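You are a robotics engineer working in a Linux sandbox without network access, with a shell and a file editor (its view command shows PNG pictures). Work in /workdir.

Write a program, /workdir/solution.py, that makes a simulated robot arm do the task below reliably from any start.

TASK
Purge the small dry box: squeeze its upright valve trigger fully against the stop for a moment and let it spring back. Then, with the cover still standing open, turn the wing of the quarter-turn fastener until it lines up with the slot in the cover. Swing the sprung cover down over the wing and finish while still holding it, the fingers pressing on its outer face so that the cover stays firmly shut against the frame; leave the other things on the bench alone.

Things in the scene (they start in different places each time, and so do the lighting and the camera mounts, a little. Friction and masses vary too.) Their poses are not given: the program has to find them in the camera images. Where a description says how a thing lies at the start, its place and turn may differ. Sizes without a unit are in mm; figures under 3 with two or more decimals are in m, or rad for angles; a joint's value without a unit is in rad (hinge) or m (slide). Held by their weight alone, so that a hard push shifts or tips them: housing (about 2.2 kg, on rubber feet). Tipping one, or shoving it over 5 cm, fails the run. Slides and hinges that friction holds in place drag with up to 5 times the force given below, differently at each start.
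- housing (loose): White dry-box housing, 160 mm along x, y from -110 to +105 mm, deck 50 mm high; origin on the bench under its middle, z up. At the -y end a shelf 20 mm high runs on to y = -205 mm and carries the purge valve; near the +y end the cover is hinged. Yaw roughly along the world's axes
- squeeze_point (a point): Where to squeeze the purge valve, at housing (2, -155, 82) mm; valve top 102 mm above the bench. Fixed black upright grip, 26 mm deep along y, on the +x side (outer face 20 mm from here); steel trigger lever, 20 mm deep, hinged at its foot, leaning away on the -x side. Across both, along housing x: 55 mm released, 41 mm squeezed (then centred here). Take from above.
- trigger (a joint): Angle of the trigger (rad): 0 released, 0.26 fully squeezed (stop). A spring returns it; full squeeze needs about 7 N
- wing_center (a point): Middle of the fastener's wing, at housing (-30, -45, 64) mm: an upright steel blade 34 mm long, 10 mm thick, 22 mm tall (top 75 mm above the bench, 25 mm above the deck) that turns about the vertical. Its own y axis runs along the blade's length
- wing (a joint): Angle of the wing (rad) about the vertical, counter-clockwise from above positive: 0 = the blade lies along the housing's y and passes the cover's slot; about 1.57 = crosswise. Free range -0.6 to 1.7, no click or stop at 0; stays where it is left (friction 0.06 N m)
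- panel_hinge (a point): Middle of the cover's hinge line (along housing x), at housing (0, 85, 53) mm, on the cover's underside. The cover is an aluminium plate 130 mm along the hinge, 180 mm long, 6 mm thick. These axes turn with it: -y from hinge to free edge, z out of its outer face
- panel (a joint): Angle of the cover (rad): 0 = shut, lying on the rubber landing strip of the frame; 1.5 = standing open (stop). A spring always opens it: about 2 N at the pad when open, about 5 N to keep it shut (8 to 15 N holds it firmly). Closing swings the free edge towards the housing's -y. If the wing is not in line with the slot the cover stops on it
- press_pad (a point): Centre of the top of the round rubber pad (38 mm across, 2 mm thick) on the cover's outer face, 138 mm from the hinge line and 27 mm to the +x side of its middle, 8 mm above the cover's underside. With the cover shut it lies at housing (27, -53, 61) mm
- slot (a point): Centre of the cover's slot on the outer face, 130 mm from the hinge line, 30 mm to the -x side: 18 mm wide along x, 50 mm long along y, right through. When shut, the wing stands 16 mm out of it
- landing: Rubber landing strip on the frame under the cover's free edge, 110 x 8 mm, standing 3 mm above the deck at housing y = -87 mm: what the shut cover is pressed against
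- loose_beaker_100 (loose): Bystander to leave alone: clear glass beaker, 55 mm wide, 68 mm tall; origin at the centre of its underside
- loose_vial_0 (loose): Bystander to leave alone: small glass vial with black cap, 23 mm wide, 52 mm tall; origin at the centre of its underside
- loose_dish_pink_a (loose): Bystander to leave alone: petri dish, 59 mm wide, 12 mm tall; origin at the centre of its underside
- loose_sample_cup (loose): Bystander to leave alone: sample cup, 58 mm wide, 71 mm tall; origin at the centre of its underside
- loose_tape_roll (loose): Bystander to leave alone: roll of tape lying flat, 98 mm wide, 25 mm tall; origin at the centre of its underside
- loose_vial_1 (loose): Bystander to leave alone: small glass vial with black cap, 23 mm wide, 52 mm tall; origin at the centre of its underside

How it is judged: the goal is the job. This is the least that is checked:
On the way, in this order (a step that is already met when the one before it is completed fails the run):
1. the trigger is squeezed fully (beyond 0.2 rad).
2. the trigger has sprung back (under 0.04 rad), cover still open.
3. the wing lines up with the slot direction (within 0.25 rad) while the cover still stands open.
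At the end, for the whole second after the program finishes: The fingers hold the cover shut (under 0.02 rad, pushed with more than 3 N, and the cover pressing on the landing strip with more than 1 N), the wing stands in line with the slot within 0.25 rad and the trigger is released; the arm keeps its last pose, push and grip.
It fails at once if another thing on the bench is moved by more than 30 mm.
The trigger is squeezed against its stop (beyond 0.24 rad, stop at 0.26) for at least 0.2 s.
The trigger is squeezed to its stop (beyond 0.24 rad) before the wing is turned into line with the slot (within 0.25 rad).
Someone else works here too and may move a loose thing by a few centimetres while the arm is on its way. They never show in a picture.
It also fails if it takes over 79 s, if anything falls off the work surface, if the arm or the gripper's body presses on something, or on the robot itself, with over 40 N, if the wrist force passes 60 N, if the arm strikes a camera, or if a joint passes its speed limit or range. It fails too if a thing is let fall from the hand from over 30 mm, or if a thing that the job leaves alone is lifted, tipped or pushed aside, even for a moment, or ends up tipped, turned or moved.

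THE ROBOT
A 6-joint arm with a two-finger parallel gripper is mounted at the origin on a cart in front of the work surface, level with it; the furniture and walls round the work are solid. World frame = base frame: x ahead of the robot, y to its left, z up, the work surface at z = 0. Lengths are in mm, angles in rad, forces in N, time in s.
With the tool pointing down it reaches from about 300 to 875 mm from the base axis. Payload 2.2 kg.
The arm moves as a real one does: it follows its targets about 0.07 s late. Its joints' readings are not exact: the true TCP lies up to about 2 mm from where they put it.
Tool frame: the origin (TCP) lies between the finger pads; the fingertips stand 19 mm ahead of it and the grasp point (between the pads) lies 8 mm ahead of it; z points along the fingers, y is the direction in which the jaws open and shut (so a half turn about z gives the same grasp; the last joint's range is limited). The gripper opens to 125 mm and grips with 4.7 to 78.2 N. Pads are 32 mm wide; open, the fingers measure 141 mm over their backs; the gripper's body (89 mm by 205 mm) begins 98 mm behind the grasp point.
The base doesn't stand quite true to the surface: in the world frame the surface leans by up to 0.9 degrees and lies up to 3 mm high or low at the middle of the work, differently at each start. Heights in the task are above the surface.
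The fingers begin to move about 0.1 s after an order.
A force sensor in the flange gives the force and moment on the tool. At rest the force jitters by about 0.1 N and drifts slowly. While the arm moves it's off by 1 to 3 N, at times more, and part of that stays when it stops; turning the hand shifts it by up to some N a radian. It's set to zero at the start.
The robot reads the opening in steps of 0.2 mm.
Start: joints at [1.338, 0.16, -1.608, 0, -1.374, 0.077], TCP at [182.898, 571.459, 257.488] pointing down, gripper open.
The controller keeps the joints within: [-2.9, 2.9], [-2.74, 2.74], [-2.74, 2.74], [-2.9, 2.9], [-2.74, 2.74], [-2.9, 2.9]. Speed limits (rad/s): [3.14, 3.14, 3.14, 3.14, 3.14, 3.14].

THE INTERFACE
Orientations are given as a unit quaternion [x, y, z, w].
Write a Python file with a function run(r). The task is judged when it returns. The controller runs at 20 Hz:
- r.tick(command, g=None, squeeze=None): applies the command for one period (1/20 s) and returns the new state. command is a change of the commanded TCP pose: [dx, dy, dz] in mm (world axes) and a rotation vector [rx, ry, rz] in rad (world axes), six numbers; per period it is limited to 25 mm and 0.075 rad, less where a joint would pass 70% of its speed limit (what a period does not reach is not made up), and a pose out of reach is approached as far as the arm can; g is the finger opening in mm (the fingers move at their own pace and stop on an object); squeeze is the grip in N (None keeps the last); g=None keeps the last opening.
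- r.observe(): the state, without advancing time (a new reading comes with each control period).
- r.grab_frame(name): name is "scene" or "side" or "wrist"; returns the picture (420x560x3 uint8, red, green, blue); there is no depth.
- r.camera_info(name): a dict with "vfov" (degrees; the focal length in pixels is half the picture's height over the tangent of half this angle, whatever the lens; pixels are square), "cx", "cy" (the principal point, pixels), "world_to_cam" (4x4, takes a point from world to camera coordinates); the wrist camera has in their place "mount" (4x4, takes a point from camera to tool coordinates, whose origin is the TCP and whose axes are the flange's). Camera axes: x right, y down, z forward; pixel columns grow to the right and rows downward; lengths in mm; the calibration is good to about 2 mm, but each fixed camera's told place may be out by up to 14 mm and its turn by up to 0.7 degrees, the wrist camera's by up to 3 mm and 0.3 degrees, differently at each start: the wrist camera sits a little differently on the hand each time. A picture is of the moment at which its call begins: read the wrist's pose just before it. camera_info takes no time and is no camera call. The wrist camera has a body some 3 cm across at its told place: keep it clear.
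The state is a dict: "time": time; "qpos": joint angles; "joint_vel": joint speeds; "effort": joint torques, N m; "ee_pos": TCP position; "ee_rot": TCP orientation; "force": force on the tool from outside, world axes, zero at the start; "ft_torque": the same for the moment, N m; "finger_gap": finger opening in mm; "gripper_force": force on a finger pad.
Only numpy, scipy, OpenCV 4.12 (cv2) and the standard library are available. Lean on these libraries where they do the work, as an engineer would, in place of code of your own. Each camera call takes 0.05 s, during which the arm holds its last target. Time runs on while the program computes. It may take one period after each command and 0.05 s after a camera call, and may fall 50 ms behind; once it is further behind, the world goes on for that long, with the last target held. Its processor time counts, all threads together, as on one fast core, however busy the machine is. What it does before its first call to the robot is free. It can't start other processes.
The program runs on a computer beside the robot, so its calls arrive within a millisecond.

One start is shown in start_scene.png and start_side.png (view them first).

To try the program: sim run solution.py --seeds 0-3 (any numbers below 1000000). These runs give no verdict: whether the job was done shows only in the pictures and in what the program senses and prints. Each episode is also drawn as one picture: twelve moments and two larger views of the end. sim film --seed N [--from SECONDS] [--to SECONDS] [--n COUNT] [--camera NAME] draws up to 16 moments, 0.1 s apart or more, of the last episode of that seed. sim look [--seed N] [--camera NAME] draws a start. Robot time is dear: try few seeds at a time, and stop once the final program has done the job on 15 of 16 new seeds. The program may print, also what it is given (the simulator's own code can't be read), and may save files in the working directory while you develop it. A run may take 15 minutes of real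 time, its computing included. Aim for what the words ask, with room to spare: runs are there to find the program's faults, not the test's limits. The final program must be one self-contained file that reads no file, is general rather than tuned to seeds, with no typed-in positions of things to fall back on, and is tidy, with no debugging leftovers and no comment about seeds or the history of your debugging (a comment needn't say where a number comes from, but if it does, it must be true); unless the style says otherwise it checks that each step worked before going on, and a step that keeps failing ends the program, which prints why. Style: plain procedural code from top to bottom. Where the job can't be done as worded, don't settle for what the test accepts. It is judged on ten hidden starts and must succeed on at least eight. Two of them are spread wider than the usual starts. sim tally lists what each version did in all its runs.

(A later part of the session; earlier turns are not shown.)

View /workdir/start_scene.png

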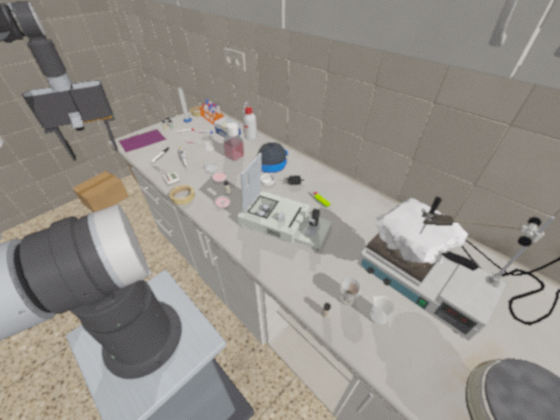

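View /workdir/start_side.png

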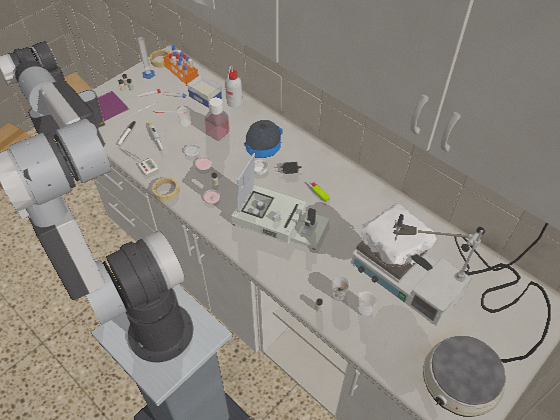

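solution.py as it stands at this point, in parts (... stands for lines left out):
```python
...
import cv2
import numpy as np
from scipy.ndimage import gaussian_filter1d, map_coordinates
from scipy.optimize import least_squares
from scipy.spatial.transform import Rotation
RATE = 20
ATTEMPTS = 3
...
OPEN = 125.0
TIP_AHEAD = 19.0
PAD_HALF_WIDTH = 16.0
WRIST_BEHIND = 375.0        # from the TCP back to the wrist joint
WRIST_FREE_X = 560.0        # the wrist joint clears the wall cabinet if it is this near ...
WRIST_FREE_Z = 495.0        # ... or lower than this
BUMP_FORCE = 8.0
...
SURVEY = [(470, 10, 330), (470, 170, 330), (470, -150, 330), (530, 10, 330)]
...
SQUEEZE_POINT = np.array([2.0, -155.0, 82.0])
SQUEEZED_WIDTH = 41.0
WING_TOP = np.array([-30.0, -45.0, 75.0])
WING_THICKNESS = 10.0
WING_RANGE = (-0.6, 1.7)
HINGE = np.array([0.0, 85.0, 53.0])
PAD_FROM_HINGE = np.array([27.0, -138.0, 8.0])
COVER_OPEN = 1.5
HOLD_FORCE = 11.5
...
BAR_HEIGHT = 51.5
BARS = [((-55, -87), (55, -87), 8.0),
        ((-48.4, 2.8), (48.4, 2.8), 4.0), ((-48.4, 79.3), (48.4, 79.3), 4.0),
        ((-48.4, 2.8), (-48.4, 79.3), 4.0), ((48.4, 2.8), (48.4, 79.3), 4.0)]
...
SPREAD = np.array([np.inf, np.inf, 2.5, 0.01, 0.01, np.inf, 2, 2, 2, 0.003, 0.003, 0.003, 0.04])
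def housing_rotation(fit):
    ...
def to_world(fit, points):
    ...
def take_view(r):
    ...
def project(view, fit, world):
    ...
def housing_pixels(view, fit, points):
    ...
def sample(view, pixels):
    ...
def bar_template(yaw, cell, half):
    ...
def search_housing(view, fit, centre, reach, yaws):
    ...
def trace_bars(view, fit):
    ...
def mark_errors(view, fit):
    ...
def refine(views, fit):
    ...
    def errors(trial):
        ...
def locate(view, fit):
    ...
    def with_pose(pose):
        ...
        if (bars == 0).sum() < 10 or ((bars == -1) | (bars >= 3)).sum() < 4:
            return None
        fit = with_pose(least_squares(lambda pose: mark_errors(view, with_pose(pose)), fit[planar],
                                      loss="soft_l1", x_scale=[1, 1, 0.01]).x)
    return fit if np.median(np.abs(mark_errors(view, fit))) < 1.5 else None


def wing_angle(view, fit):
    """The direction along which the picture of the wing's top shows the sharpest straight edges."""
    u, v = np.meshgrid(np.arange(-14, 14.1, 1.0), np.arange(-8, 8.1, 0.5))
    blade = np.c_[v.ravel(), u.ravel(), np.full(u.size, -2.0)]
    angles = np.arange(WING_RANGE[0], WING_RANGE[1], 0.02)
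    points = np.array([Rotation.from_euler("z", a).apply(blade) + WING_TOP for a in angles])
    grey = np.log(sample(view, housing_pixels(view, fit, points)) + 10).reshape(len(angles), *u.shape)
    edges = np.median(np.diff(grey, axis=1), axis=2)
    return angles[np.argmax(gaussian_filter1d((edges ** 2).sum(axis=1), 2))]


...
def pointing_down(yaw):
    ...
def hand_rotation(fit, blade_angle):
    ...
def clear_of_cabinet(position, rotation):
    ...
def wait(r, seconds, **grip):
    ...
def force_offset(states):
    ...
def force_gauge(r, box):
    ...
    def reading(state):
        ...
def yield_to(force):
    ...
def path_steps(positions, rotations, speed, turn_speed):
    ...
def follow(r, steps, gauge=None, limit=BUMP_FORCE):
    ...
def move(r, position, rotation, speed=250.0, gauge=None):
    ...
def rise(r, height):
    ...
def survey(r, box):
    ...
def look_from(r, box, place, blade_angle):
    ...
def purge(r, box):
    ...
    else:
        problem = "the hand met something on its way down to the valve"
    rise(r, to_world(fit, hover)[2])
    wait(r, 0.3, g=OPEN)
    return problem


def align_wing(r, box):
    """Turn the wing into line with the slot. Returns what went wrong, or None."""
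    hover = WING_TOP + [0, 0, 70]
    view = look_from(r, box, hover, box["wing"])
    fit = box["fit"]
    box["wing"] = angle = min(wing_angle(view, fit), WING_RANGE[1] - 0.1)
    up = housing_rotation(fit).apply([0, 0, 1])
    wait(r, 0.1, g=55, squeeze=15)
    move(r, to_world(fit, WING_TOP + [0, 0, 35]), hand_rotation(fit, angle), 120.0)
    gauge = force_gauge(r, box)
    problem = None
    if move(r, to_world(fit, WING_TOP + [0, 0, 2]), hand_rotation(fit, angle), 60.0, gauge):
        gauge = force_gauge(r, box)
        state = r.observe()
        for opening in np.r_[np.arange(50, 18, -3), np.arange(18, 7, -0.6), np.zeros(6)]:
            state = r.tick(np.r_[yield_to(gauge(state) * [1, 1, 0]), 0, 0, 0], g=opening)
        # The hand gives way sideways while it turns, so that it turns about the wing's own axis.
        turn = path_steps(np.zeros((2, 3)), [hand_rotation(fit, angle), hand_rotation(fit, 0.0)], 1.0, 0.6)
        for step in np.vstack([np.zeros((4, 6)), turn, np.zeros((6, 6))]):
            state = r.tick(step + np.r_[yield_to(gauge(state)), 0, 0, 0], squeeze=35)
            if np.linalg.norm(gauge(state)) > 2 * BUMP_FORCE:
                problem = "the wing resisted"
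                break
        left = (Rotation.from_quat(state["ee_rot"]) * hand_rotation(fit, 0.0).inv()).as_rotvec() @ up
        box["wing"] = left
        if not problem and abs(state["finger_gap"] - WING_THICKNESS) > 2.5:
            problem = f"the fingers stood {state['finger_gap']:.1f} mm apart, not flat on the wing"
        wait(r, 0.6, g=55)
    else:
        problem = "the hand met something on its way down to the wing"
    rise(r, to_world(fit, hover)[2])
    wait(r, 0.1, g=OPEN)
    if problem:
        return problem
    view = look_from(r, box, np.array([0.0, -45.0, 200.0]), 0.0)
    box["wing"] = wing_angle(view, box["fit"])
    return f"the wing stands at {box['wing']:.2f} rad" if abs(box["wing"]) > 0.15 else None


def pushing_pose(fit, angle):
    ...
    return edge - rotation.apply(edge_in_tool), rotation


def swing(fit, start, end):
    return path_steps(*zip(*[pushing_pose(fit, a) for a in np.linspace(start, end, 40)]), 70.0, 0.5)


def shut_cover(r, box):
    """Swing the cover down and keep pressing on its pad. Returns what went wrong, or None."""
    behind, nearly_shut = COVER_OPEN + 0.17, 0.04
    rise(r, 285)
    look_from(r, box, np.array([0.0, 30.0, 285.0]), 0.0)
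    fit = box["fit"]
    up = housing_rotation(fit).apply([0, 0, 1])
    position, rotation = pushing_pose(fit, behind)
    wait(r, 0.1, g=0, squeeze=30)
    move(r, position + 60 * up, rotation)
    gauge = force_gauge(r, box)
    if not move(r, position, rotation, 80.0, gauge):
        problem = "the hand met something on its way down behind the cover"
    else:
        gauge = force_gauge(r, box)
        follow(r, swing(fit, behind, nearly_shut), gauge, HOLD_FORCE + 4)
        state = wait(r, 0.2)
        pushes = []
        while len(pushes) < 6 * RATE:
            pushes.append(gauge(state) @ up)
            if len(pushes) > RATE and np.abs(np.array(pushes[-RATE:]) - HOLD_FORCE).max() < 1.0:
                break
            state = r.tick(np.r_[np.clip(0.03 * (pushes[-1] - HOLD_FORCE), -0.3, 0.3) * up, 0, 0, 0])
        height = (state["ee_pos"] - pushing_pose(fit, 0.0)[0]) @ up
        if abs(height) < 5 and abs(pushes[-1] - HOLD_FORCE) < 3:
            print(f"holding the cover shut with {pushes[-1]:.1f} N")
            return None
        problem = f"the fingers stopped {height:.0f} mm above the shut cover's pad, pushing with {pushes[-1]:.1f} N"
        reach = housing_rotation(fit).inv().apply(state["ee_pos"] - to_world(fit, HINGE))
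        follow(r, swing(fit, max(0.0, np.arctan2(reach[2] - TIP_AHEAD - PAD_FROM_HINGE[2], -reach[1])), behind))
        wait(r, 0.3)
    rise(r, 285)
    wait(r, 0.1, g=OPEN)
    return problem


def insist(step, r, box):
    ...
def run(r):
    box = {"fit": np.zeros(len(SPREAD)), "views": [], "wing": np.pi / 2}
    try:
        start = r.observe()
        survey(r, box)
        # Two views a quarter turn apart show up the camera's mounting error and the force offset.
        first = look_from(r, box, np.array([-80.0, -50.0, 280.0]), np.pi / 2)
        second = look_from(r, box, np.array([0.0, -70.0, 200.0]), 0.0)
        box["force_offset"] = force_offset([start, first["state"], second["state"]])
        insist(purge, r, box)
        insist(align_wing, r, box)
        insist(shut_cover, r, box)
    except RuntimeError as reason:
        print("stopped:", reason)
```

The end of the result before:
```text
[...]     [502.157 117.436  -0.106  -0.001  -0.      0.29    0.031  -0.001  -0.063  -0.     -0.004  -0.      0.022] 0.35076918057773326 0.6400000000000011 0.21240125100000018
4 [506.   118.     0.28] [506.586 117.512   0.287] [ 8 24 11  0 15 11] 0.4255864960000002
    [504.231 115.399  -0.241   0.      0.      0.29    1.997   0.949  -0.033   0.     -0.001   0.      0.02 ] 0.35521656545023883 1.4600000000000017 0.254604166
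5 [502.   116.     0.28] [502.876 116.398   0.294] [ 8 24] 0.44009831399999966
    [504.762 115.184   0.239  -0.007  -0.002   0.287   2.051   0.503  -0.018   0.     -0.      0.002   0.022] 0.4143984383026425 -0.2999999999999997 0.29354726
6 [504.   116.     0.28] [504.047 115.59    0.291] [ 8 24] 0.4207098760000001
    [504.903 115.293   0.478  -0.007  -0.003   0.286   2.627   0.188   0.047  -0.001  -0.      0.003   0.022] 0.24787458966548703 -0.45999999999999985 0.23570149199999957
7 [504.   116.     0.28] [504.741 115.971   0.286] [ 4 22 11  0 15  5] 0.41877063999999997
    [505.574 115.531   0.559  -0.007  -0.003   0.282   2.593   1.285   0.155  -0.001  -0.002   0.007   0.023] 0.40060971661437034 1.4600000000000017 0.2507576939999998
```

```bash
cd /workdir; cat > dev/tail.py <<'E'

# ---- development logging
import pickle as _pk, glob as _gl
_run=run
class _P:
    def __init__(s,r): s.r=r;s.L=[];s.F=[];s.E=[]
    def tick(s,c,**k):
        o=s.r.tick(c,**k);s.L.append((np.array(c),k,o));return o
    def observe(s): return s.r.observe()
    def camera_info(s,n): return s.r.camera_info(n)
    def grab_frame(s,n):
        o=s.r.observe();im=s.r.grab_frame(n);s.F.append((o,s.r.camera_info(n),im));return im
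def run(r):
    np.set_printoptions(precision=3,suppress=True,linewidth=200)
    p=_P(r);G=globals()
    def wrap(n,show):
        f=G[n]
        def g(*a,**k):
            o=f(*a,**k);t=r.observe()['time'];m=show(a,o);p.E.append((t,n,m,len(p.F)-1,a[1]['fit'].copy() if n!='wing_angle' else a[1].copy()))
            if n!='look_from':print(f'{t:.1f} {n}',m)
            return o
        g.__name__=n;G[n]=g
    wrap('look_from',lambda a,o:len(o['marks']));wrap('wing_angle',lambda a,o:round(o,2))
    for n in('survey','purge','align_wing','shut_cover'):wrap(n,lambda a,o:(o,a[1]['fit'][[0,1,2,5]]))
    try:_run(p)
    finally:
        k=len(_gl.glob('dev/log_*.pkl'));import os
        name='dev/log_%s.pkl'%('%.5f'%p.F[0][1]['cx']).replace('.','')
        print(name);_pk.dump((p.L,p.F,p.E),open(name,'wb'))
E
cat > dev/go.sh <<'E'
cd /workdir; cat solution.py dev/tail.py > dev/logged.py; sim run dev/logged.py --seeds $1
E
sh dev/go.sh 0
```

```text
seed 0: ran (52.22 s, 0.47 s of it while the program computed)
  peaks (forces smoothed over 0.04 s; joint_speed as a share of its limit): {'wrist_N': 11.77, 'joint_speed': 0.25}
  printed:
    5.7 survey (None, array([502.862, 115.701,   0.   ,   0.288]))
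    20.9 purge (None, array([506.114, 115.035,   1.972,   0.284]))
    24.3 wing_angle 1.46
    36.2 wing_angle -0.02
    36.2 align_wing (None, array([505.83 , 114.863,   2.28 ,   0.285]))
    holding the cover shut with 11.4 N
    50.9 shut_cover (None, array([506.107, 114.492,   3.161,   0.282]))
    dev/log_27524291.pkl
seed 0 drawn, picture: /workdir/pics/film_4_0.png
1 run
```

View /workdir/pics/film_4_0.png

```bash
cd /workdir; cat > dev/show.py <<'E'
import sys,pickle,numpy as np
sys.path.insert(0,'.');import solution as S
from scipy.spatial.transform import Rotation as Ro
np.set_printoptions(precision=1,suppress=True,linewidth=170,floatmode='fixed')
L,F,E=pickle.load(open(sys.argv[1],'rb'));fit=E[-1][4]
b=S.force_offset([L[0][2]]+[f[0] for f in F]);H=S.housing_rotation(fit).inv()
z=F[1][0]['force']-Ro.from_quat(F[1][0]['ee_rot']).apply(b);g=None
for i,(c,k,s) in enumerate(L):
    g=k.get('g',g)
    if float(sys.argv[2])<=s['time']<=float(sys.argv[3]) and i%int(sys.argv[4])==0:
        R=Ro.from_quat(s['ee_rot'])
        print('%.2f'%s['time'],H.apply(s['ee_pos']-fit[:3]),'yaw %.3f'%np.arctan2(*(H*R).apply([1,0,0])[[1,0]]),'F',H.apply(s['force']-R.apply(b)-z),'g %.1f gap %.1f gf %.1f'%(g or 0,s['finger_gap'],s['gripper_force']))
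E
f=dev/log_27524291.pkl; python3 dev/show.py $f 15 20 1; echo; python3 dev/show.py $f 26.5 33 2;echo; python3 dev/show.py $f 40 52 3
```

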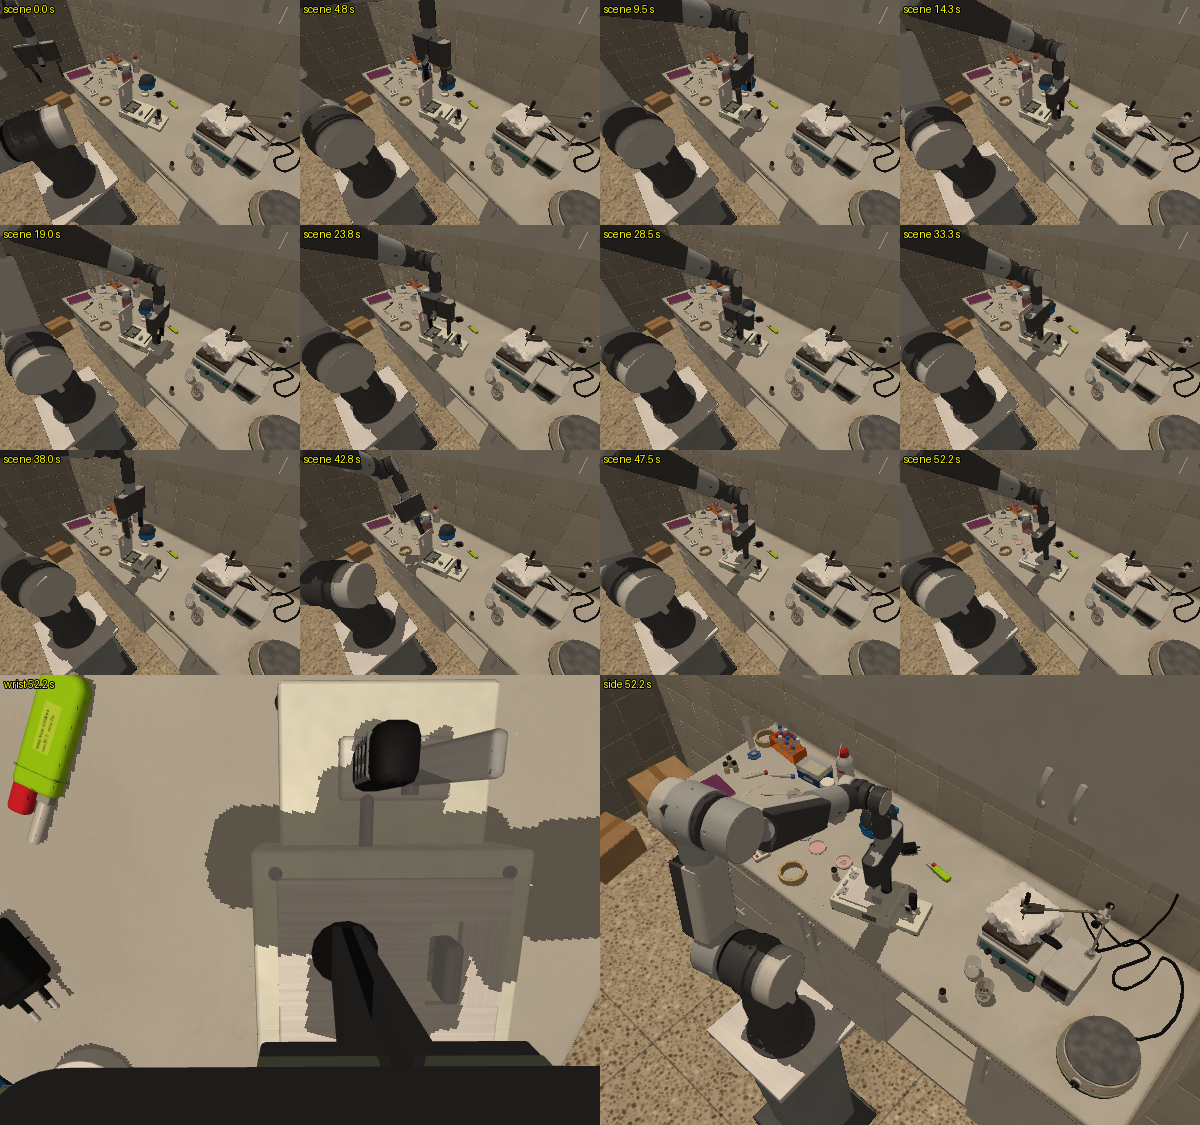

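```text
15.03 [   0.2 -154.5   89.4] yaw -1.570 F [-5.3 -0.7  5.4] g 49.6 gap 51.5 gf 2.7
15.07 [   0.1 -154.4   89.4] yaw -1.569 F [-5.6 -0.8  6.1] g 49.2 gap 50.6 gf 2.7
15.12 [  -0.1 -154.4   89.3] yaw -1.569 F [-5.6 -0.7  5.6] g 48.8 gap 49.9 gf 2.7
15.18 [  -0.3 -154.4   89.3] yaw -1.569 F [-5.6 -1.0  5.8] g 48.4 gap 49.5 gf 2.7
15.22 [  -0.4 -154.4   89.4] yaw -1.569 F [-5.4 -1.1  5.9] g 48.0 gap 49.0 gf 2.7
15.28 [  -0.6 -154.4   89.4] yaw -1.569 F [-5.3 -1.5  5.5] g 47.6 gap 48.8 gf 2.7
15.32 [  -0.7 -154.4   89.4] yaw -1.569 F [-5.4 -1.5  5.5] g 47.2 gap 48.3 gf 2.7
15.38 [  -0.9 -154.4   89.4] yaw -1.569 F [-5.2 -1.8  5.4] g 46.8 gap 47.9 gf 2.7
15.43 [  -0.9 -154.3   89.3] yaw -1.569 F [-4.7 -1.7  4.9] g 46.4 gap 47.4 gf 3.2
15.47 [  -0.7 -154.4   89.4] yaw -1.569 F [-3.7 -1.8  3.8] g 46.0 gap 47.2 gf 3.8
15.53 [  -0.5 -154.4   89.4] yaw -1.569 F [-3.2 -1.8  2.9] g 45.6 gap 46.7 gf 4.0
15.57 [  -0.4 -154.3   89.4] yaw -1.569 F [-3.1 -1.8  3.6] g 45.2 gap 46.3 gf 4.2
15.62 [  -0.2 -154.3   89.4] yaw -1.569 F [-2.2 -1.3  3.2] g 44.8 gap 45.8 gf 4.4
15.68 [   0.0 -154.3   89.5] yaw -1.569 F [-1.9 -1.2  3.0] g 44.4 gap 45.6 gf 4.5
15.72 [   0.3 -154.4   89.5] yaw -1.569 F [-1.7 -1.0  2.9] g 44.0 gap 45.1 gf 4.7
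15.78 [   0.4 -154.3   89.5] yaw -1.569 F [-1.7 -0.7  2.3] g 43.6 gap 44.7 gf 4.3
15.82 [   0.6 -154.3   89.5] yaw -1.569 F [-1.5 -0.9  1.6] g 43.2 gap 44.4 gf 4.7
15.88 [   0.8 -154.3   89.5] yaw -1.569 F [-1.1 -1.1  1.4] g 42.8 gap 44.0 gf 5.0
15.93 [   1.0 -154.3   89.5] yaw -1.569 F [-0.5 -0.9  0.3] g 42.4 gap 43.5 gf 5.4
15.97 [   1.1 -154.3   89.5] yaw -1.569 F [ 0.1 -0.9 -0.1] g 42.0 gap 43.1 gf 5.8
16.02 [   1.4 -154.3   89.5] yaw -1.569 F [ 0.8 -1.6 -1.1] g 41.6 gap 42.8 gf 6.2
16.07 [   1.6 -154.3   89.5] yaw -1.569 F [ 1.4 -1.5 -1.9] g 41.2 gap 42.4 gf 6.6
16.12 [   1.7 -154.3   89.4] yaw -1.569 F [ 2.3 -1.3 -2.7] g 40.8 gap 41.9 gf 7.1
16.18 [   1.9 -154.3   89.5] yaw -1.569 F [ 2.9 -1.2 -2.6] g 40.4 gap 41.7 gf 7.6
16.23 [   2.1 -154.3   89.4] yaw -1.569 F [ 3.9 -1.2 -3.2] g 40.0 gap 41.2 gf 8.2
16.27 [   2.2 -154.4   89.5] yaw -1.569 F [ 4.5 -1.1 -3.4] g 39.6 gap 41.0 gf 15.2
16.32 [   2.2 -154.3   89.5] yaw -1.569 F [ 4.4 -1.0 -3.5] g 39.2 gap 40.8 gf 17.9
16.38 [   2.2 -154.3   89.5] yaw -1.569 F [ 4.4 -0.9 -3.8] g 38.8 gap 40.8 gf 17.9
16.43 [   2.1 -154.3   89.5] yaw -1.569 F [ 5.0 -1.1 -4.3] g 38.4 gap 40.8 gf 17.9
16.48 [   1.9 -154.4   89.5] yaw -1.570 F [ 5.0 -0.9 -4.1] g 25.0 gap 40.8 gf 17.9
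16.52 [   2.0 -154.3   89.5] yaw -1.569 F [ 5.0 -1.0 -3.1] g 25.0 gap 40.8 gf 17.9
16.57 [   1.9 -154.4   89.4] yaw -1.570 F [ 5.0 -1.1 -3.3] g 25.0 gap 40.8 gf 17.9
16.62 [   2.0 -154.3   89.5] yaw -1.569 F [ 4.7 -1.0 -3.1] g 25.0 gap 40.8 gf 17.9
16.68 [   2.0 -154.4   89.5] yaw -1.570 F [ 4.6 -0.9 -2.9] g 25.0 gap 40.8 gf 17.9
16.73 [   2.0 -154.3   89.5] yaw -1.570 F [ 4.4 -0.7 -3.1] g 25.0 gap 40.8 gf 17.9
16.77 [   2.0 -154.3   89.5] yaw -1.570 F [ 4.0 -0.7 -2.7] g 25.0 gap 40.8 gf 17.9
16.82 [   2.0 -154.4   89.5] yaw -1.570 F [ 3.8 -0.7 -2.5] g 25.0 gap 40.8 gf 18.0
16.88 [   2.1 -154.4   89.5] yaw -1.570 F [ 3.5 -0.5 -2.2] g 25.0 gap 40.8 gf 18.0
16.93 [   2.1 -154.3   89.5] yaw -1.570 F [ 3.2 -0.6 -1.9] g 25.0 gap 40.8 gf 18.0
16.98 [   2.1 -154.4   89.5] yaw -1.570 F [ 2.7 -0.4 -1.6] g 25.0 gap 40.8 gf 18.0
17.02 [   2.1 -154.4   89.5] yaw -1.570 F [ 2.4 -0.1 -1.2] g 25.0 gap 40.8 gf 18.0
17.07 [   2.1 -154.3   89.5] yaw -1.570 F [ 2.2  0.5 -1.0] g 25.0 gap 40.8 gf 18.0
17.12 [   2.1 -154.3   89.5] yaw -1.570 F [ 1.9  0.4 -0.5] g 25.0 gap 40.8 gf 18.0
17.18 [   2.1 -154.4   89.5] yaw -1.570 F [ 1.6  0.8 -0.3] g 25.0 gap 40.8 gf 18.0
17.23 [   2.1 -154.4   89.5] yaw -1.570 F [ 1.3  0.8 -0.1] g 25.0 gap 40.8 gf 18.0
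17.27 [   2.1 -154.3   89.5] yaw -1.570 F [1.2 1.2 0.2] g 25.0 gap 40.8 gf 18.0
17.32 [   2.1 -154.4   89.5] yaw -1.570 F [0.8 1.3 0.2] g 25.0 gap 40.8 gf 18.0
17.38 [   2.1 -154.4   89.5] yaw -1.570 F [0.8 1.4 0.6] g 25.0 gap 40.8 gf 18.0
17.43 [   2.1 -154.3   89.5] yaw -1.570 F [0.5 1.5 0.7] g 25.0 gap 40.8 gf 18.0
17.48 [   2.1 -154.4   89.5] yaw -1.570 F [0.5 2.0 0.8] g 25.0 gap 40.8 gf 18.0
17.52 [   2.1 -154.4   89.5] yaw -1.570 F [0.2 1.9 1.0] g 25.0 gap 40.8 gf 18.0
17.57 [   2.1 -154.4   89.5] yaw -1.570 F [-0.0  1.9  1.0] g 25.0 gap 40.8 gf 18.0
17.62 [   2.1 -154.4   89.5] yaw -1.570 F [0.1 2.0 1.0] g 25.0 gap 40.8 gf 18.0
17.68 [   2.1 -154.4   89.5] yaw -1.570 F [0.0 2.0 0.9] g 42.0 gap 40.8 gf 18.0
17.73 [   2.1 -154.4   89.5] yaw -1.570 F [-0.1  2.4  0.9] g 43.5 gap 40.8 gf 18.0
17.77 [   1.7 -154.4   89.4] yaw -1.571 F [-0.8  2.3  1.8] g 45.0 gap 41.7 gf 5.0
17.82 [   1.1 -154.5   89.1] yaw -1.572 F [-1.9  1.9  2.0] g 46.5 gap 42.8 gf 4.1
17.88 [   0.5 -154.5   88.9] yaw -1.572 F [-3.3  1.7  0.9] g 48.0 gap 44.4 gf 3.3
17.93 [  -0.2 -154.5   88.5] yaw -1.572 F [-4.4  1.4  0.3] g 49.5 gap 45.8 gf 2.3
17.98 [  -0.1 -154.5   88.5] yaw -1.572 F [-4.3  1.5 -0.5] g 51.0 gap 47.2 gf 2.2
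18.02 [   0.5 -154.5   88.5] yaw -1.572 F [-3.5  1.4 -1.0] g 52.5 gap 48.8 gf 2.1
18.07 [   0.7 -154.6   88.4] yaw -1.572 F [-3.5  1.9 -1.2] g 54.0 gap 50.2 gf 2.1
18.12 [   1.0 -154.6   88.4] yaw -1.572 F [-3.5  2.0 -1.9] g 55.5 gap 51.8 gf 2.0
18.18 [   1.2 -154.6   88.3] yaw -1.572 F [-3.0  1.9 -3.0] g 57.0 gap 53.1 gf 1.9
18.23 [   1.5 -154.6   88.2] yaw -1.572 F [-3.5  1.5 -3.6] g 58.5 gap 54.7 gf 1.8
18.27 [   1.8 -154.7   88.2] yaw -1.572 F [-3.0  1.3 -4.1] g 60.0 gap 56.3 gf 1.8
18.32 [   2.2 -154.9   88.5] yaw -1.572 F [-2.8  0.4 -3.6] g 61.5 gap 57.7 gf 1.7
18.38 [   2.6 -155.1   88.8] yaw -1.572 F [-3.2  0.3 -2.5] g 63.0 gap 59.3 gf 1.5
18.43 [   2.8 -155.1   89.0] yaw -1.571 F [-3.1  0.1 -2.4] g 64.5 gap 60.7 gf 1.4
18.48 [   3.0 -155.2   89.1] yaw -1.571 F [-2.5 -0.1 -2.6] g 66.0 gap 62.3 gf 1.3
18.52 [   3.1 -155.2   89.1] yaw -1.571 F [-2.6 -0.2 -2.3] g 67.5 gap 63.7 gf 1.3
18.57 [   3.2 -155.3   89.2] yaw -1.571 F [-2.6 -0.1 -2.0] g 69.0 gap 65.3 gf 1.2
18.62 [   3.5 -155.3   89.3] yaw -1.571 F [-2.5  0.2 -2.7] g 70.5 gap 66.6 gf 1.2
18.68 [   3.7 -155.3   89.4] yaw -1.571 F [-2.1 -0.1 -2.3] g 72.0 gap 68.2 gf 1.1
18.73 [   3.8 -155.3   89.4] yaw -1.571 F [-2.3  0.0 -2.2] g 73.5 gap 69.6 gf 1.0
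18.77 [   3.9 -155.4   89.5] yaw -1.571 F [-2.2 -0.1 -2.1] g 75.0 gap 71.2 gf 0.9
18.82 [   4.1 -155.5   89.5] yaw -1.571 F [-1.9 -0.1 -2.1] g 76.5 gap 72.8 gf 0.9
18.88 [   4.1 -155.4   89.6] yaw -1.571 F [-1.9 -0.3 -2.0] g 78.0 gap 74.2 gf 0.8
18.93 [   4.3 -155.4   89.6] yaw -1.571 F [-1.6 -0.5 -1.8] g 79.5 gap 75.8 gf 0.8
18.98 [   4.4 -155.5   89.7] yaw -1.571 F [-1.8 -0.5 -1.8] g 81.0 gap 77.2 gf 0.7
19.02 [   4.8 -155.6   89.8] yaw -1.571 F [-0.5 -0.5 -1.4] g 82.5 gap 78.8 gf 0.4
19.07 [   5.5 -155.7   90.2] yaw -1.571 F [-0.3 -0.6 -0.8] g 84.0 gap 80.2 gf 0.2
19.12 [   5.9 -155.8   90.4] yaw -1.571 F [ 0.1 -0.5  0.1] g 105.0 gap 81.8 gf 0.0
19.18 [   6.0 -155.9   90.4] yaw -1.571 F [ 0.1 -0.0 -0.2] g 105.0 gap 83.1 gf 0.0
19.23 [   5.8 -155.8   90.3] yaw -1.571 F [ 0.1 -0.2 -0.1] g 105.0 gap 89.8 gf 0.0
19.27 [   6.0 -155.8   90.4] yaw -1.571 F [-0.1 -0.1 -0.3] g 105.0 gap 99.2 gf 0.0
19.32 [   6.0 -155.9   90.4] yaw -1.571 F [ 0.0 -0.0 -0.4] g 105.0 gap 103.0 gf 0.0
19.38 [   6.0 -155.8   90.4] yaw -1.570 F [-0.2 -0.1 -0.5] g 105.0 gap 104.2 gf 0.0
19.43 [   5.9 -155.8   90.3] yaw -1.571 F [-0.1 -0.1 -0.4] g 105.0 gap 104.7 gf 0.0
19.48 [   6.0 -155.9   90.4] yaw -1.571 F [-0.1 -0.2 -0.6] g 105.0 gap 104.9 gf 0.0
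19.52 [   6.0 -155.9   90.4] yaw -1.571 F [ 0.2 -0.4 -0.3] g 105.0 gap 104.9 gf 0.0
19.57 [   5.9 -155.8   90.4] yaw -1.571 F [ 0.3 -0.1 -0.6] g 105.0 gap 104.9 gf 0.0
19.62 [   5.3 -155.7   91.0] yaw -1.571 F [ 0.6  0.0 -1.3] g 105.0 gap 104.9 gf 0.0
19.68 [   4.1 -155.4   93.0] yaw -1.570 F [-0.7 -0.1 -1.8] g 105.0 gap 105.1 gf 0.0
19.73 [   3.8 -155.3   96.6] yaw -1.570 F [-0.5 -0.0 -1.0] g 105.0 gap 105.1 gf 0.0
19.77 [   3.8 -155.4  101.3] yaw -1.570 F [ 0.1 -0.4 -0.8] g 105.0 gap 105.1 gf 0.0
19.82 [   4.0 -155.5  106.6] yaw -1.570 F [-0.4 -0.6 -1.1] g 105.0 gap 105.1 gf 0.0
19.88 [   4.1 -155.5  112.2] yaw -1.569 F [-1.0 -0.7 -1.2] g 105.0 gap 105.1 gf 0.0
19.93 [   4.2 -155.4  117.8] yaw -1.570 F [-0.4 -0.6 -0.0] g 105.0 gap 105.1 gf 0.0
19.98 [   4.1 -155.3  123.4] yaw -1.570 F [-0.1 -1.1 -0.3] g 105.0 gap 105.1 gf 0.0

26.56 [-29.8 -44.8  77.2] yaw -0.109 F [ 0.3  0.1 -0.3] g 55.0 gap 55.0 gf 0.0
26.66 [-29.8 -44.7  76.2] yaw -0.109 F [ 0.0  0.0 -0.1] g 55.0 gap 55.0 gf 0.0
26.76 [-29.5 -44.8  76.3] yaw -0.109 F [ 0.1 -0.6 -0.2] g 55.0 gap 55.0 gf 0.0
26.86 [-29.6 -44.8  76.2] yaw -0.109 F [-0.2 -0.5 -0.2] g 55.0 gap 55.0 gf 0.0
26.96 [-29.5 -44.8  76.3] yaw -0.109 F [ 0.0 -0.4  0.2] g 55.0 gap 55.0 gf 0.0
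27.06 [-29.6 -44.8  76.2] yaw -0.109 F [ 0.1 -0.3 -0.3] g 55.0 gap 55.0 gf 0.0
27.16 [-29.6 -44.8  76.2] yaw -0.109 F [ 0.2 -0.4 -0.1] g 50.0 gap 55.0 gf 0.0
27.26 [-29.6 -44.8  76.2] yaw -0.109 F [ 0.4 -0.1 -0.3] g 44.0 gap 52.0 gf 0.0
27.36 [-29.6 -44.7  76.3] yaw -0.109 F [ 0.2 -0.2 -0.3] g 38.0 gap 45.8 gf 0.0
27.46 [-29.6 -44.8  76.2] yaw -0.109 F [ 0.2 -0.3 -0.2] g 32.0 gap 39.6 gf 0.0
27.56 [-29.6 -44.7  76.2] yaw -0.109 F [ 0.3 -0.3 -0.2] g 26.0 gap 33.7 gf 0.0
27.66 [-29.6 -44.7  76.2] yaw -0.109 F [ 0.4 -0.1 -0.0] g 20.0 gap 27.7 gf 0.0
27.76 [-29.6 -44.8  76.2] yaw -0.109 F [ 0.2 -0.0 -0.2] g 17.4 gap 21.8 gf 0.0
27.86 [-29.6 -44.8  76.2] yaw -0.109 F [ 0.2 -0.3 -0.1] g 16.2 gap 18.1 gf 0.0
27.96 [-29.6 -44.8  76.2] yaw -0.109 F [-0.0 -0.2 -0.3] g 15.0 gap 16.5 gf 0.0
28.06 [-29.6 -44.7  76.2] yaw -0.109 F [ 0.4 -0.2  0.0] g 13.8 gap 15.3 gf 0.0
28.16 [-29.6 -44.8  76.2] yaw -0.109 F [ 0.1 -0.1 -0.1] g 12.6 gap 14.2 gf 0.0
28.26 [-29.6 -44.8  76.2] yaw -0.109 F [ 0.1  0.1 -0.3] g 11.4 gap 12.8 gf 0.0
28.36 [-29.6 -44.8  76.2] yaw -0.109 F [ 0.2 -0.1  0.1] g 10.2 gap 11.7 gf 0.0
28.46 [-29.5 -44.6  76.3] yaw -0.109 F [ 0.1  0.9 -0.2] g 9.0 gap 10.5 gf 0.4
28.56 [-29.5 -44.4  76.2] yaw -0.110 F [0.1 1.3 0.4] g 7.8 gap 10.1 gf 15.0
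28.66 [-29.5 -44.4  76.2] yaw -0.110 F [0.3 1.1 0.4] g 0.0 gap 10.1 gf 15.0
28.76 [-29.5 -44.4  76.2] yaw -0.110 F [0.4 1.3 0.4] g 0.0 gap 10.1 gf 15.0
28.86 [-29.6 -44.4  76.2] yaw -0.110 F [0.4 1.0 0.2] g 0.0 gap 10.1 gf 15.0
28.96 [-29.5 -44.4  76.2] yaw -0.110 F [ 0.3  0.4 -0.1] g 0.0 gap 9.8 gf 35.0
29.06 [-29.6 -44.4  76.2] yaw -0.109 F [ 0.2  0.2 -0.1] g 0.0 gap 9.8 gf 35.0
29.16 [-29.6 -44.3  76.2] yaw -0.109 F [ 0.7 -0.6 -0.3] g 0.0 gap 9.8 gf 35.0
29.26 [-29.5 -44.4  76.2] yaw -0.110 F [ 0.4 -0.4 -0.7] g 0.0 gap 9.8 gf 35.0
29.36 [-29.6 -44.4  76.2] yaw -0.115 F [ 0.4 -0.9 -0.5] g 0.0 gap 9.8 gf 35.0
29.46 [-29.5 -44.4  76.2] yaw -0.129 F [ 0.3 -0.5 -0.8] g 0.0 gap 9.8 gf 35.0
29.56 [-29.5 -44.3  76.2] yaw -0.147 F [ 0.2 -0.3 -1.0] g 0.0 gap 9.8 gf 35.0
29.66 [-29.6 -44.4  76.2] yaw -0.170 F [ 0.7 -0.8 -1.1] g 0.0 gap 9.8 gf 35.0
29.76 [-29.5 -44.3  76.3] yaw -0.197 F [ 0.5  0.1 -0.2] g 0.0 gap 9.8 gf 35.0
29.86 [-29.5 -44.3  76.2] yaw -0.228 F [ 0.7 -0.3 -0.6] g 0.0 gap 9.8 gf 35.0
29.96 [-29.6 -44.3  76.2] yaw -0.262 F [ 0.8 -0.2 -0.7] g 0.0 gap 9.8 gf 35.0
30.06 [-29.6 -44.3  76.2] yaw -0.300 F [ 0.3 -0.8 -0.5] g 0.0 gap 9.8 gf 35.0
30.16 [-29.6 -44.3  76.2] yaw -0.341 F [ 0.6 -0.4 -0.5] g 0.0 gap 9.8 gf 35.0
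30.26 [-29.6 -44.4  76.2] yaw -0.385 F [ 0.7 -0.1 -0.8] g 0.0 gap 9.8 gf 35.0
30.36 [-29.6 -44.3  76.2] yaw -0.431 F [ 0.6 -0.7 -1.3] g 0.0 gap 9.8 gf 35.0
30.46 [-29.5 -44.3  76.2] yaw -0.479 F [ 0.5 -0.8 -0.7] g 0.0 gap 9.8 gf 35.0
30.56 [-29.6 -44.3  76.2] yaw -0.530 F [ 0.1 -0.8  0.1] g 0.0 gap 9.8 gf 35.0
30.66 [-29.6 -44.3  76.2] yaw -0.582 F [ 0.2 -0.5  0.5] g 0.0 gap 9.8 gf 35.0
30.76 [-29.5 -44.3  76.2] yaw -0.636 F [0.1 0.1 0.6] g 0.0 gap 9.8 gf 35.0
30.86 [-29.5 -44.3  76.2] yaw -0.691 F [0.1 0.2 0.4] g 0.0 gap 9.8 gf 35.0
30.96 [-29.5 -44.3  76.2] yaw -0.746 F [-0.1 -0.3  1.0] g 0.0 gap 9.8 gf 35.0
31.06 [-29.5 -44.3  76.2] yaw -0.802 F [ 0.3 -0.1  0.2] g 0.0 gap 9.8 gf 35.0
31.16 [-29.5 -44.3  76.2] yaw -0.858 F [0.5 0.3 0.1] g 0.0 gap 9.8 gf 35.0
31.26 [-29.5 -44.2  76.2] yaw -0.914 F [ 0.9  0.2 -0.4] g 0.0 gap 9.8 gf 35.0
31.36 [-29.5 -44.2  76.2] yaw -0.970 F [ 0.4 -0.6  0.1] g 0.0 gap 9.8 gf 35.0
31.46 [-29.5 -44.2  76.2] yaw -1.024 F [ 0.0 -0.3  0.7] g 0.0 gap 9.8 gf 35.0
31.56 [-29.5 -44.2  76.2] yaw -1.078 F [ 0.4 -0.9  0.2] g 0.0 gap 9.8 gf 35.0
31.66 [-29.5 -44.2  76.3] yaw -1.131 F [ 1.0 -0.5 -0.1] g 0.0 gap 9.8 gf 35.0
31.76 [-29.5 -44.2  76.2] yaw -1.182 F [0.5 0.0 0.6] g 0.0 gap 9.8 gf 35.0
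31.86 [-29.5 -44.2  76.2] yaw -1.231 F [ 0.6 -0.4  0.8] g 0.0 gap 9.8 gf 35.0
31.96 [-29.5 -44.2  76.2] yaw -1.278 F [ 0.4 -0.3  0.6] g 0.0 gap 9.8 gf 35.0
32.06 [-29.5 -44.2  76.2] yaw -1.323 F [ 0.5 -0.1  1.1] g 0.0 gap 9.8 gf 35.0
32.16 [-29.5 -44.2  76.2] yaw -1.365 F [ 0.5 -0.4  1.3] g 0.0 gap 9.8 gf 35.0
32.26 [-29.5 -44.2  76.2] yaw -1.403 F [ 0.9 -0.5  0.4] g 0.0 gap 9.8 gf 35.0
32.36 [-29.5 -44.2  76.2] yaw -1.439 F [ 0.7 -0.5  0.6] g 0.0 gap 9.8 gf 35.0
32.46 [-29.5 -44.2  76.2] yaw -1.471 F [ 0.4 -0.3  0.9] g 0.0 gap 9.8 gf 35.0
32.56 [-29.5 -44.2  76.2] yaw -1.498 F [ 0.2 -0.6  1.7] g 0.0 gap 9.8 gf 35.0
32.66 [-29.4 -44.2  76.2] yaw -1.522 F [-0.4 -1.0  1.9] g 0.0 gap 9.8 gf 35.0
32.76 [-29.4 -44.2  76.2] yaw -1.541 F [-0.7 -0.5  1.8] g 0.0 gap 9.8 gf 35.0
32.86 [-29.4 -44.2  76.2] yaw -1.555 F [-0.9 -0.4  0.1] g 0.0 gap 9.8 gf 35.0
32.96 [-29.4 -44.2  76.2] yaw -1.564 F [-0.6 -0.8 -0.6] g 0.0 gap 9.8 gf 35.0

40.02 [ 26.6 129.9 277.3] yaw -1.570 F [ 0.1 -0.4 -0.5] g 0.0 gap 0.5 gf 0.0
40.17 [ 26.7 129.8 277.7] yaw -1.570 F [ 0.0 -0.4 -0.3] g 0.0 gap 0.5 gf 0.0
40.32 [ 26.9 129.8 277.9] yaw -1.571 F [-0.1 -0.8 -0.3] g 0.0 gap 0.5 gf 0.0
40.47 [ 27.0 129.7 278.0] yaw -1.571 F [ 0.2 -0.4 -0.2] g 0.0 gap 0.5 gf 0.0
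40.62 [ 28.0 130.1 275.7] yaw -1.572 F [ 0.5 -0.4  0.7] g 0.0 gap 0.5 gf 0.0
40.77 [ 27.1 129.8 266.8] yaw -1.571 F [-0.1 -0.5 -0.1] g 0.0 gap 0.5 gf 0.0
40.92 [ 27.0 129.6 257.3] yaw -1.571 F [ 0.4 -0.7  0.1] g 0.0 gap 0.5 gf 0.0
41.07 [ 27.0 129.6 247.3] yaw -1.571 F [-0.1 -0.7  0.3] g 0.0 gap 0.5 gf 0.0
41.22 [ 27.0 129.5 237.4] yaw -1.571 F [-0.1 -0.8  0.3] g 0.0 gap 0.5 gf 0.0
41.37 [ 27.0 129.5 228.7] yaw -1.571 F [ 0.0 -0.5 -0.4] g 0.0 gap 0.5 gf 0.0
41.52 [ 27.0 129.5 222.1] yaw -1.571 F [-0.1 -0.4 -0.5] g 0.0 gap 0.5 gf 0.0
41.67 [ 27.0 129.5 218.5] yaw -1.571 F [ 0.2 -0.6 -0.3] g 0.0 gap 0.5 gf 0.0
41.82 [ 27.2 129.5 218.3] yaw -1.571 F [-0.0 -0.7  0.2] g 0.0 gap 0.5 gf 0.0
41.97 [ 27.1 129.5 218.2] yaw -1.571 F [ 0.2 -0.8  0.2] g 0.0 gap 0.5 gf 0.0
42.12 [ 27.1 129.4 218.1] yaw -1.571 F [ 0.2 -0.8 -0.3] g 0.0 gap 0.5 gf 0.0
42.27 [ 27.1 129.5 218.2] yaw -1.571 F [ 0.3 -0.7  0.0] g 0.0 gap 0.5 gf 0.0
42.42 [ 27.4 128.7 218.1] yaw -1.571 F [ 0.1 -0.4 -0.2] g 0.0 gap 0.5 gf 0.0
42.57 [ 27.2 126.7 218.3] yaw -1.571 F [-0.4 -0.6  0.1] g 0.0 gap 0.5 gf 0.0
42.72 [ 27.2 124.2 219.0] yaw -1.571 F [ 0.3 -0.4 -0.1] g 0.0 gap 0.5 gf 0.0
42.87 [ 27.1 120.8 219.5] yaw -1.571 F [ 0.6 -0.2 -0.4] g 0.0 gap 0.5 gf 0.0
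43.02 [ 27.1 116.4 220.0] yaw -1.571 F [ 0.0 -0.2 -0.1] g 0.0 gap 0.5 gf 0.0
43.17 [ 27.1 111.4 220.4] yaw -1.571 F [ 0.7  0.1 -0.2] g 0.0 gap 0.5 gf 0.0
43.32 [ 27.1 105.6 220.7] yaw -1.571 F [-0.1 -0.7  0.3] g 0.0 gap 0.5 gf 0.0
43.47 [ 27.1  99.7 220.7] yaw -1.571 F [0.1 1.0 0.6] g 0.0 gap 0.5 gf 0.8
43.62 [ 27.1  92.6 220.4] yaw -1.571 F [0.3 1.4 0.4] g 0.0 gap 0.5 gf 0.9
43.77 [ 27.0  84.8 219.8] yaw -1.571 F [-0.2  1.2  0.7] g 0.0 gap 0.5 gf 0.9
43.92 [ 27.0  76.7 218.6] yaw -1.571 F [0.1 1.3 0.2] g 0.0 gap 0.5 gf 0.9
44.07 [ 27.0  68.4 217.1] yaw -1.571 F [-0.3  1.2 -0.3] g 0.0 gap 0.5 gf 1.0
44.22 [ 26.9  59.7 214.9] yaw -1.571 F [ 0.3  1.8 -0.5] g 0.0 gap 0.5 gf 1.0
44.37 [ 26.9  51.0 212.2] yaw -1.571 F [-1.0  2.5 -0.9] g 0.0 gap 0.5 gf 1.1
44.52 [ 26.9  42.2 208.9] yaw -1.571 F [ 0.5  2.9 -0.4] g 0.0 gap 0.5 gf 1.1
44.67 [ 26.9  33.4 204.9] yaw -1.571 F [-0.0  2.7 -0.7] g 0.0 gap 0.5 gf 1.1
44.82 [ 26.9  24.7 200.5] yaw -1.571 F [-0.4  3.4 -0.6] g 0.0 gap 0.5 gf 1.2
44.97 [ 26.9  16.2 195.4] yaw -1.571 F [-0.3  2.9 -1.0] g 0.0 gap 0.5 gf 1.2
45.12 [ 27.1   7.9 190.4] yaw -1.571 F [-0.9  2.9  0.3] g 0.0 gap 0.5 gf 1.3
45.27 [ 27.2   0.1 184.3] yaw -1.571 F [-0.9  3.5  0.6] g 0.0 gap 0.5 gf 1.3
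45.42 [ 27.1  -7.3 177.4] yaw -1.571 F [-0.7  2.9  0.2] g 0.0 gap 0.5 gf 1.4
45.57 [ 27.0 -14.0 170.2] yaw -1.571 F [-1.5  2.5  1.4] g 0.0 gap 0.5 gf 1.5
45.72 [ 27.0 -20.2 162.8] yaw -1.571 F [-0.8  3.9  1.3] g 0.0 gap 0.5 gf 1.5
45.87 [ 27.0 -25.6 155.3] yaw -1.571 F [-1.1  3.2  1.0] g 0.0 gap 0.5 gf 1.6
46.02 [ 27.0 -30.6 147.8] yaw -1.571 F [-0.7  3.7  1.5] g 0.0 gap 0.5 gf 1.6
46.17 [ 27.0 -35.1 140.4] yaw -1.571 F [-1.2  3.8  2.1] g 0.0 gap 0.5 gf 1.7
46.32 [ 27.1 -38.9 133.0] yaw -1.571 F [-1.3  3.5  1.7] g 0.0 gap 0.5 gf 1.7
46.47 [ 27.1 -42.1 125.9] yaw -1.571 F [-0.0  4.1  1.6] g 0.0 gap 0.5 gf 1.7
46.62 [ 27.1 -44.7 119.0] yaw -1.571 F [-0.9  3.3  2.8] g 0.0 gap 0.5 gf 1.8
46.77 [ 27.1 -46.9 112.6] yaw -1.571 F [-1.3  4.2  3.6] g 0.0 gap 0.5 gf 1.8
46.92 [ 27.1 -48.6 106.8] yaw -1.571 F [-0.8  4.7  3.5] g 0.0 gap 0.5 gf 1.9
47.07 [ 27.1 -49.9 101.5] yaw -1.571 F [-1.6  3.9  3.5] g 0.0 gap 0.5 gf 1.9
47.22 [ 27.1 -50.9  96.9] yaw -1.571 F [-0.7  4.1  2.9] g 0.0 gap 0.5 gf 1.9
47.37 [ 27.1 -51.5  92.9] yaw -1.571 F [-0.7  3.3  3.7] g 0.0 gap 0.5 gf 2.0
47.52 [ 27.1 -52.0  89.9] yaw -1.571 F [-1.1  3.3  3.4] g 0.0 gap 0.5 gf 2.0
47.67 [ 27.2 -52.2  87.7] yaw -1.571 F [-1.1  3.5  3.8] g 0.0 gap 0.5 gf 2.0
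47.82 [ 27.1 -52.4  86.5] yaw -1.571 F [-0.9  3.5  3.9] g 0.0 gap 0.5 gf 2.0
47.97 [ 27.1 -52.5  86.2] yaw -1.571 F [-0.8  3.6  4.2] g 0.0 gap 0.5 gf 2.0
48.12 [ 27.2 -52.5  86.1] yaw -1.571 F [-1.0  3.7  4.2] g 0.0 gap 0.5 gf 2.0
48.27 [ 27.1 -52.5  85.6] yaw -1.571 F [-1.2  3.5  4.4] g 0.0 gap 0.5 gf 2.0
48.42 [ 27.2 -52.6  84.9] yaw -1.571 F [-0.7  3.2  4.2] g 0.0 gap 0.5 gf 2.1
48.57 [ 27.1 -52.6  84.2] yaw -1.571 F [-1.1  3.0  4.6] g 0.0 gap 0.5 gf 2.1
48.72 [ 27.1 -52.7  83.6] yaw -1.571 F [-1.1  2.6  4.7] g 0.0 gap 0.5 gf 2.3
48.87 [ 27.2 -52.7  83.1] yaw -1.571 F [-0.8  2.4  5.2] g 0.0 gap 0.5 gf 2.4
49.02 [ 27.1 -52.7  82.5] yaw -1.571 F [-0.9  2.2  5.3] g 0.0 gap 0.5 gf 2.5
49.17 [ 27.1 -52.7  81.9] yaw -1.571 F [-1.4  2.2  5.5] g 0.0 gap 0.5 gf 2.5
49.32 [ 27.1 -52.8  81.4] yaw -1.571 F [-1.1  1.8  5.7] g 0.0 gap 0.5 gf 2.5
49.47 [ 27.1 -52.8  81.1] yaw -1.570 F [-1.4  1.6  7.4] g 0.0 gap 0.5 gf 3.6
49.62 [ 27.2 -52.8  81.1] yaw -1.570 F [-2.0  1.8  9.0] g 0.0 gap 0.5 gf 4.4
49.77 [ 27.2 -52.8  81.0] yaw -1.570 F [-2.5  1.8 10.1] g 0.0 gap 0.5 gf 4.9
49.92 [ 27.2 -52.8  81.1] yaw -1.570 F [-2.4  2.0 10.4] g 0.0 gap 0.5 gf 5.2
50.07 [ 27.2 -52.8  81.0] yaw -1.570 F [-2.6  2.1 10.8] g 0.0 gap 0.5 gf 5.4
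50.22 [ 27.2 -52.8  81.0] yaw -1.570 F [-2.8  2.1 11.0] g 0.0 gap 0.5 gf 5.5
50.37 [ 27.2 -52.8  81.0] yaw -1.570 F [-2.7  2.0 11.5] g 0.0 gap 0.5 gf 5.5
50.52 [ 27.2 -52.8  81.0] yaw -1.570 F [-2.6  2.1 11.2] g 0.0 gap 0.5 gf 5.5
50.67 [ 27.2 -52.8  81.0] yaw -1.570 F [-2.7  2.2 11.3] g 0.0 gap 0.5 gf 5.5
50.82 [ 27.2 -52.8  81.0] yaw -1.570 F [-2.5  2.1 11.2] g 0.0 gap 0.5 gf 5.5
```

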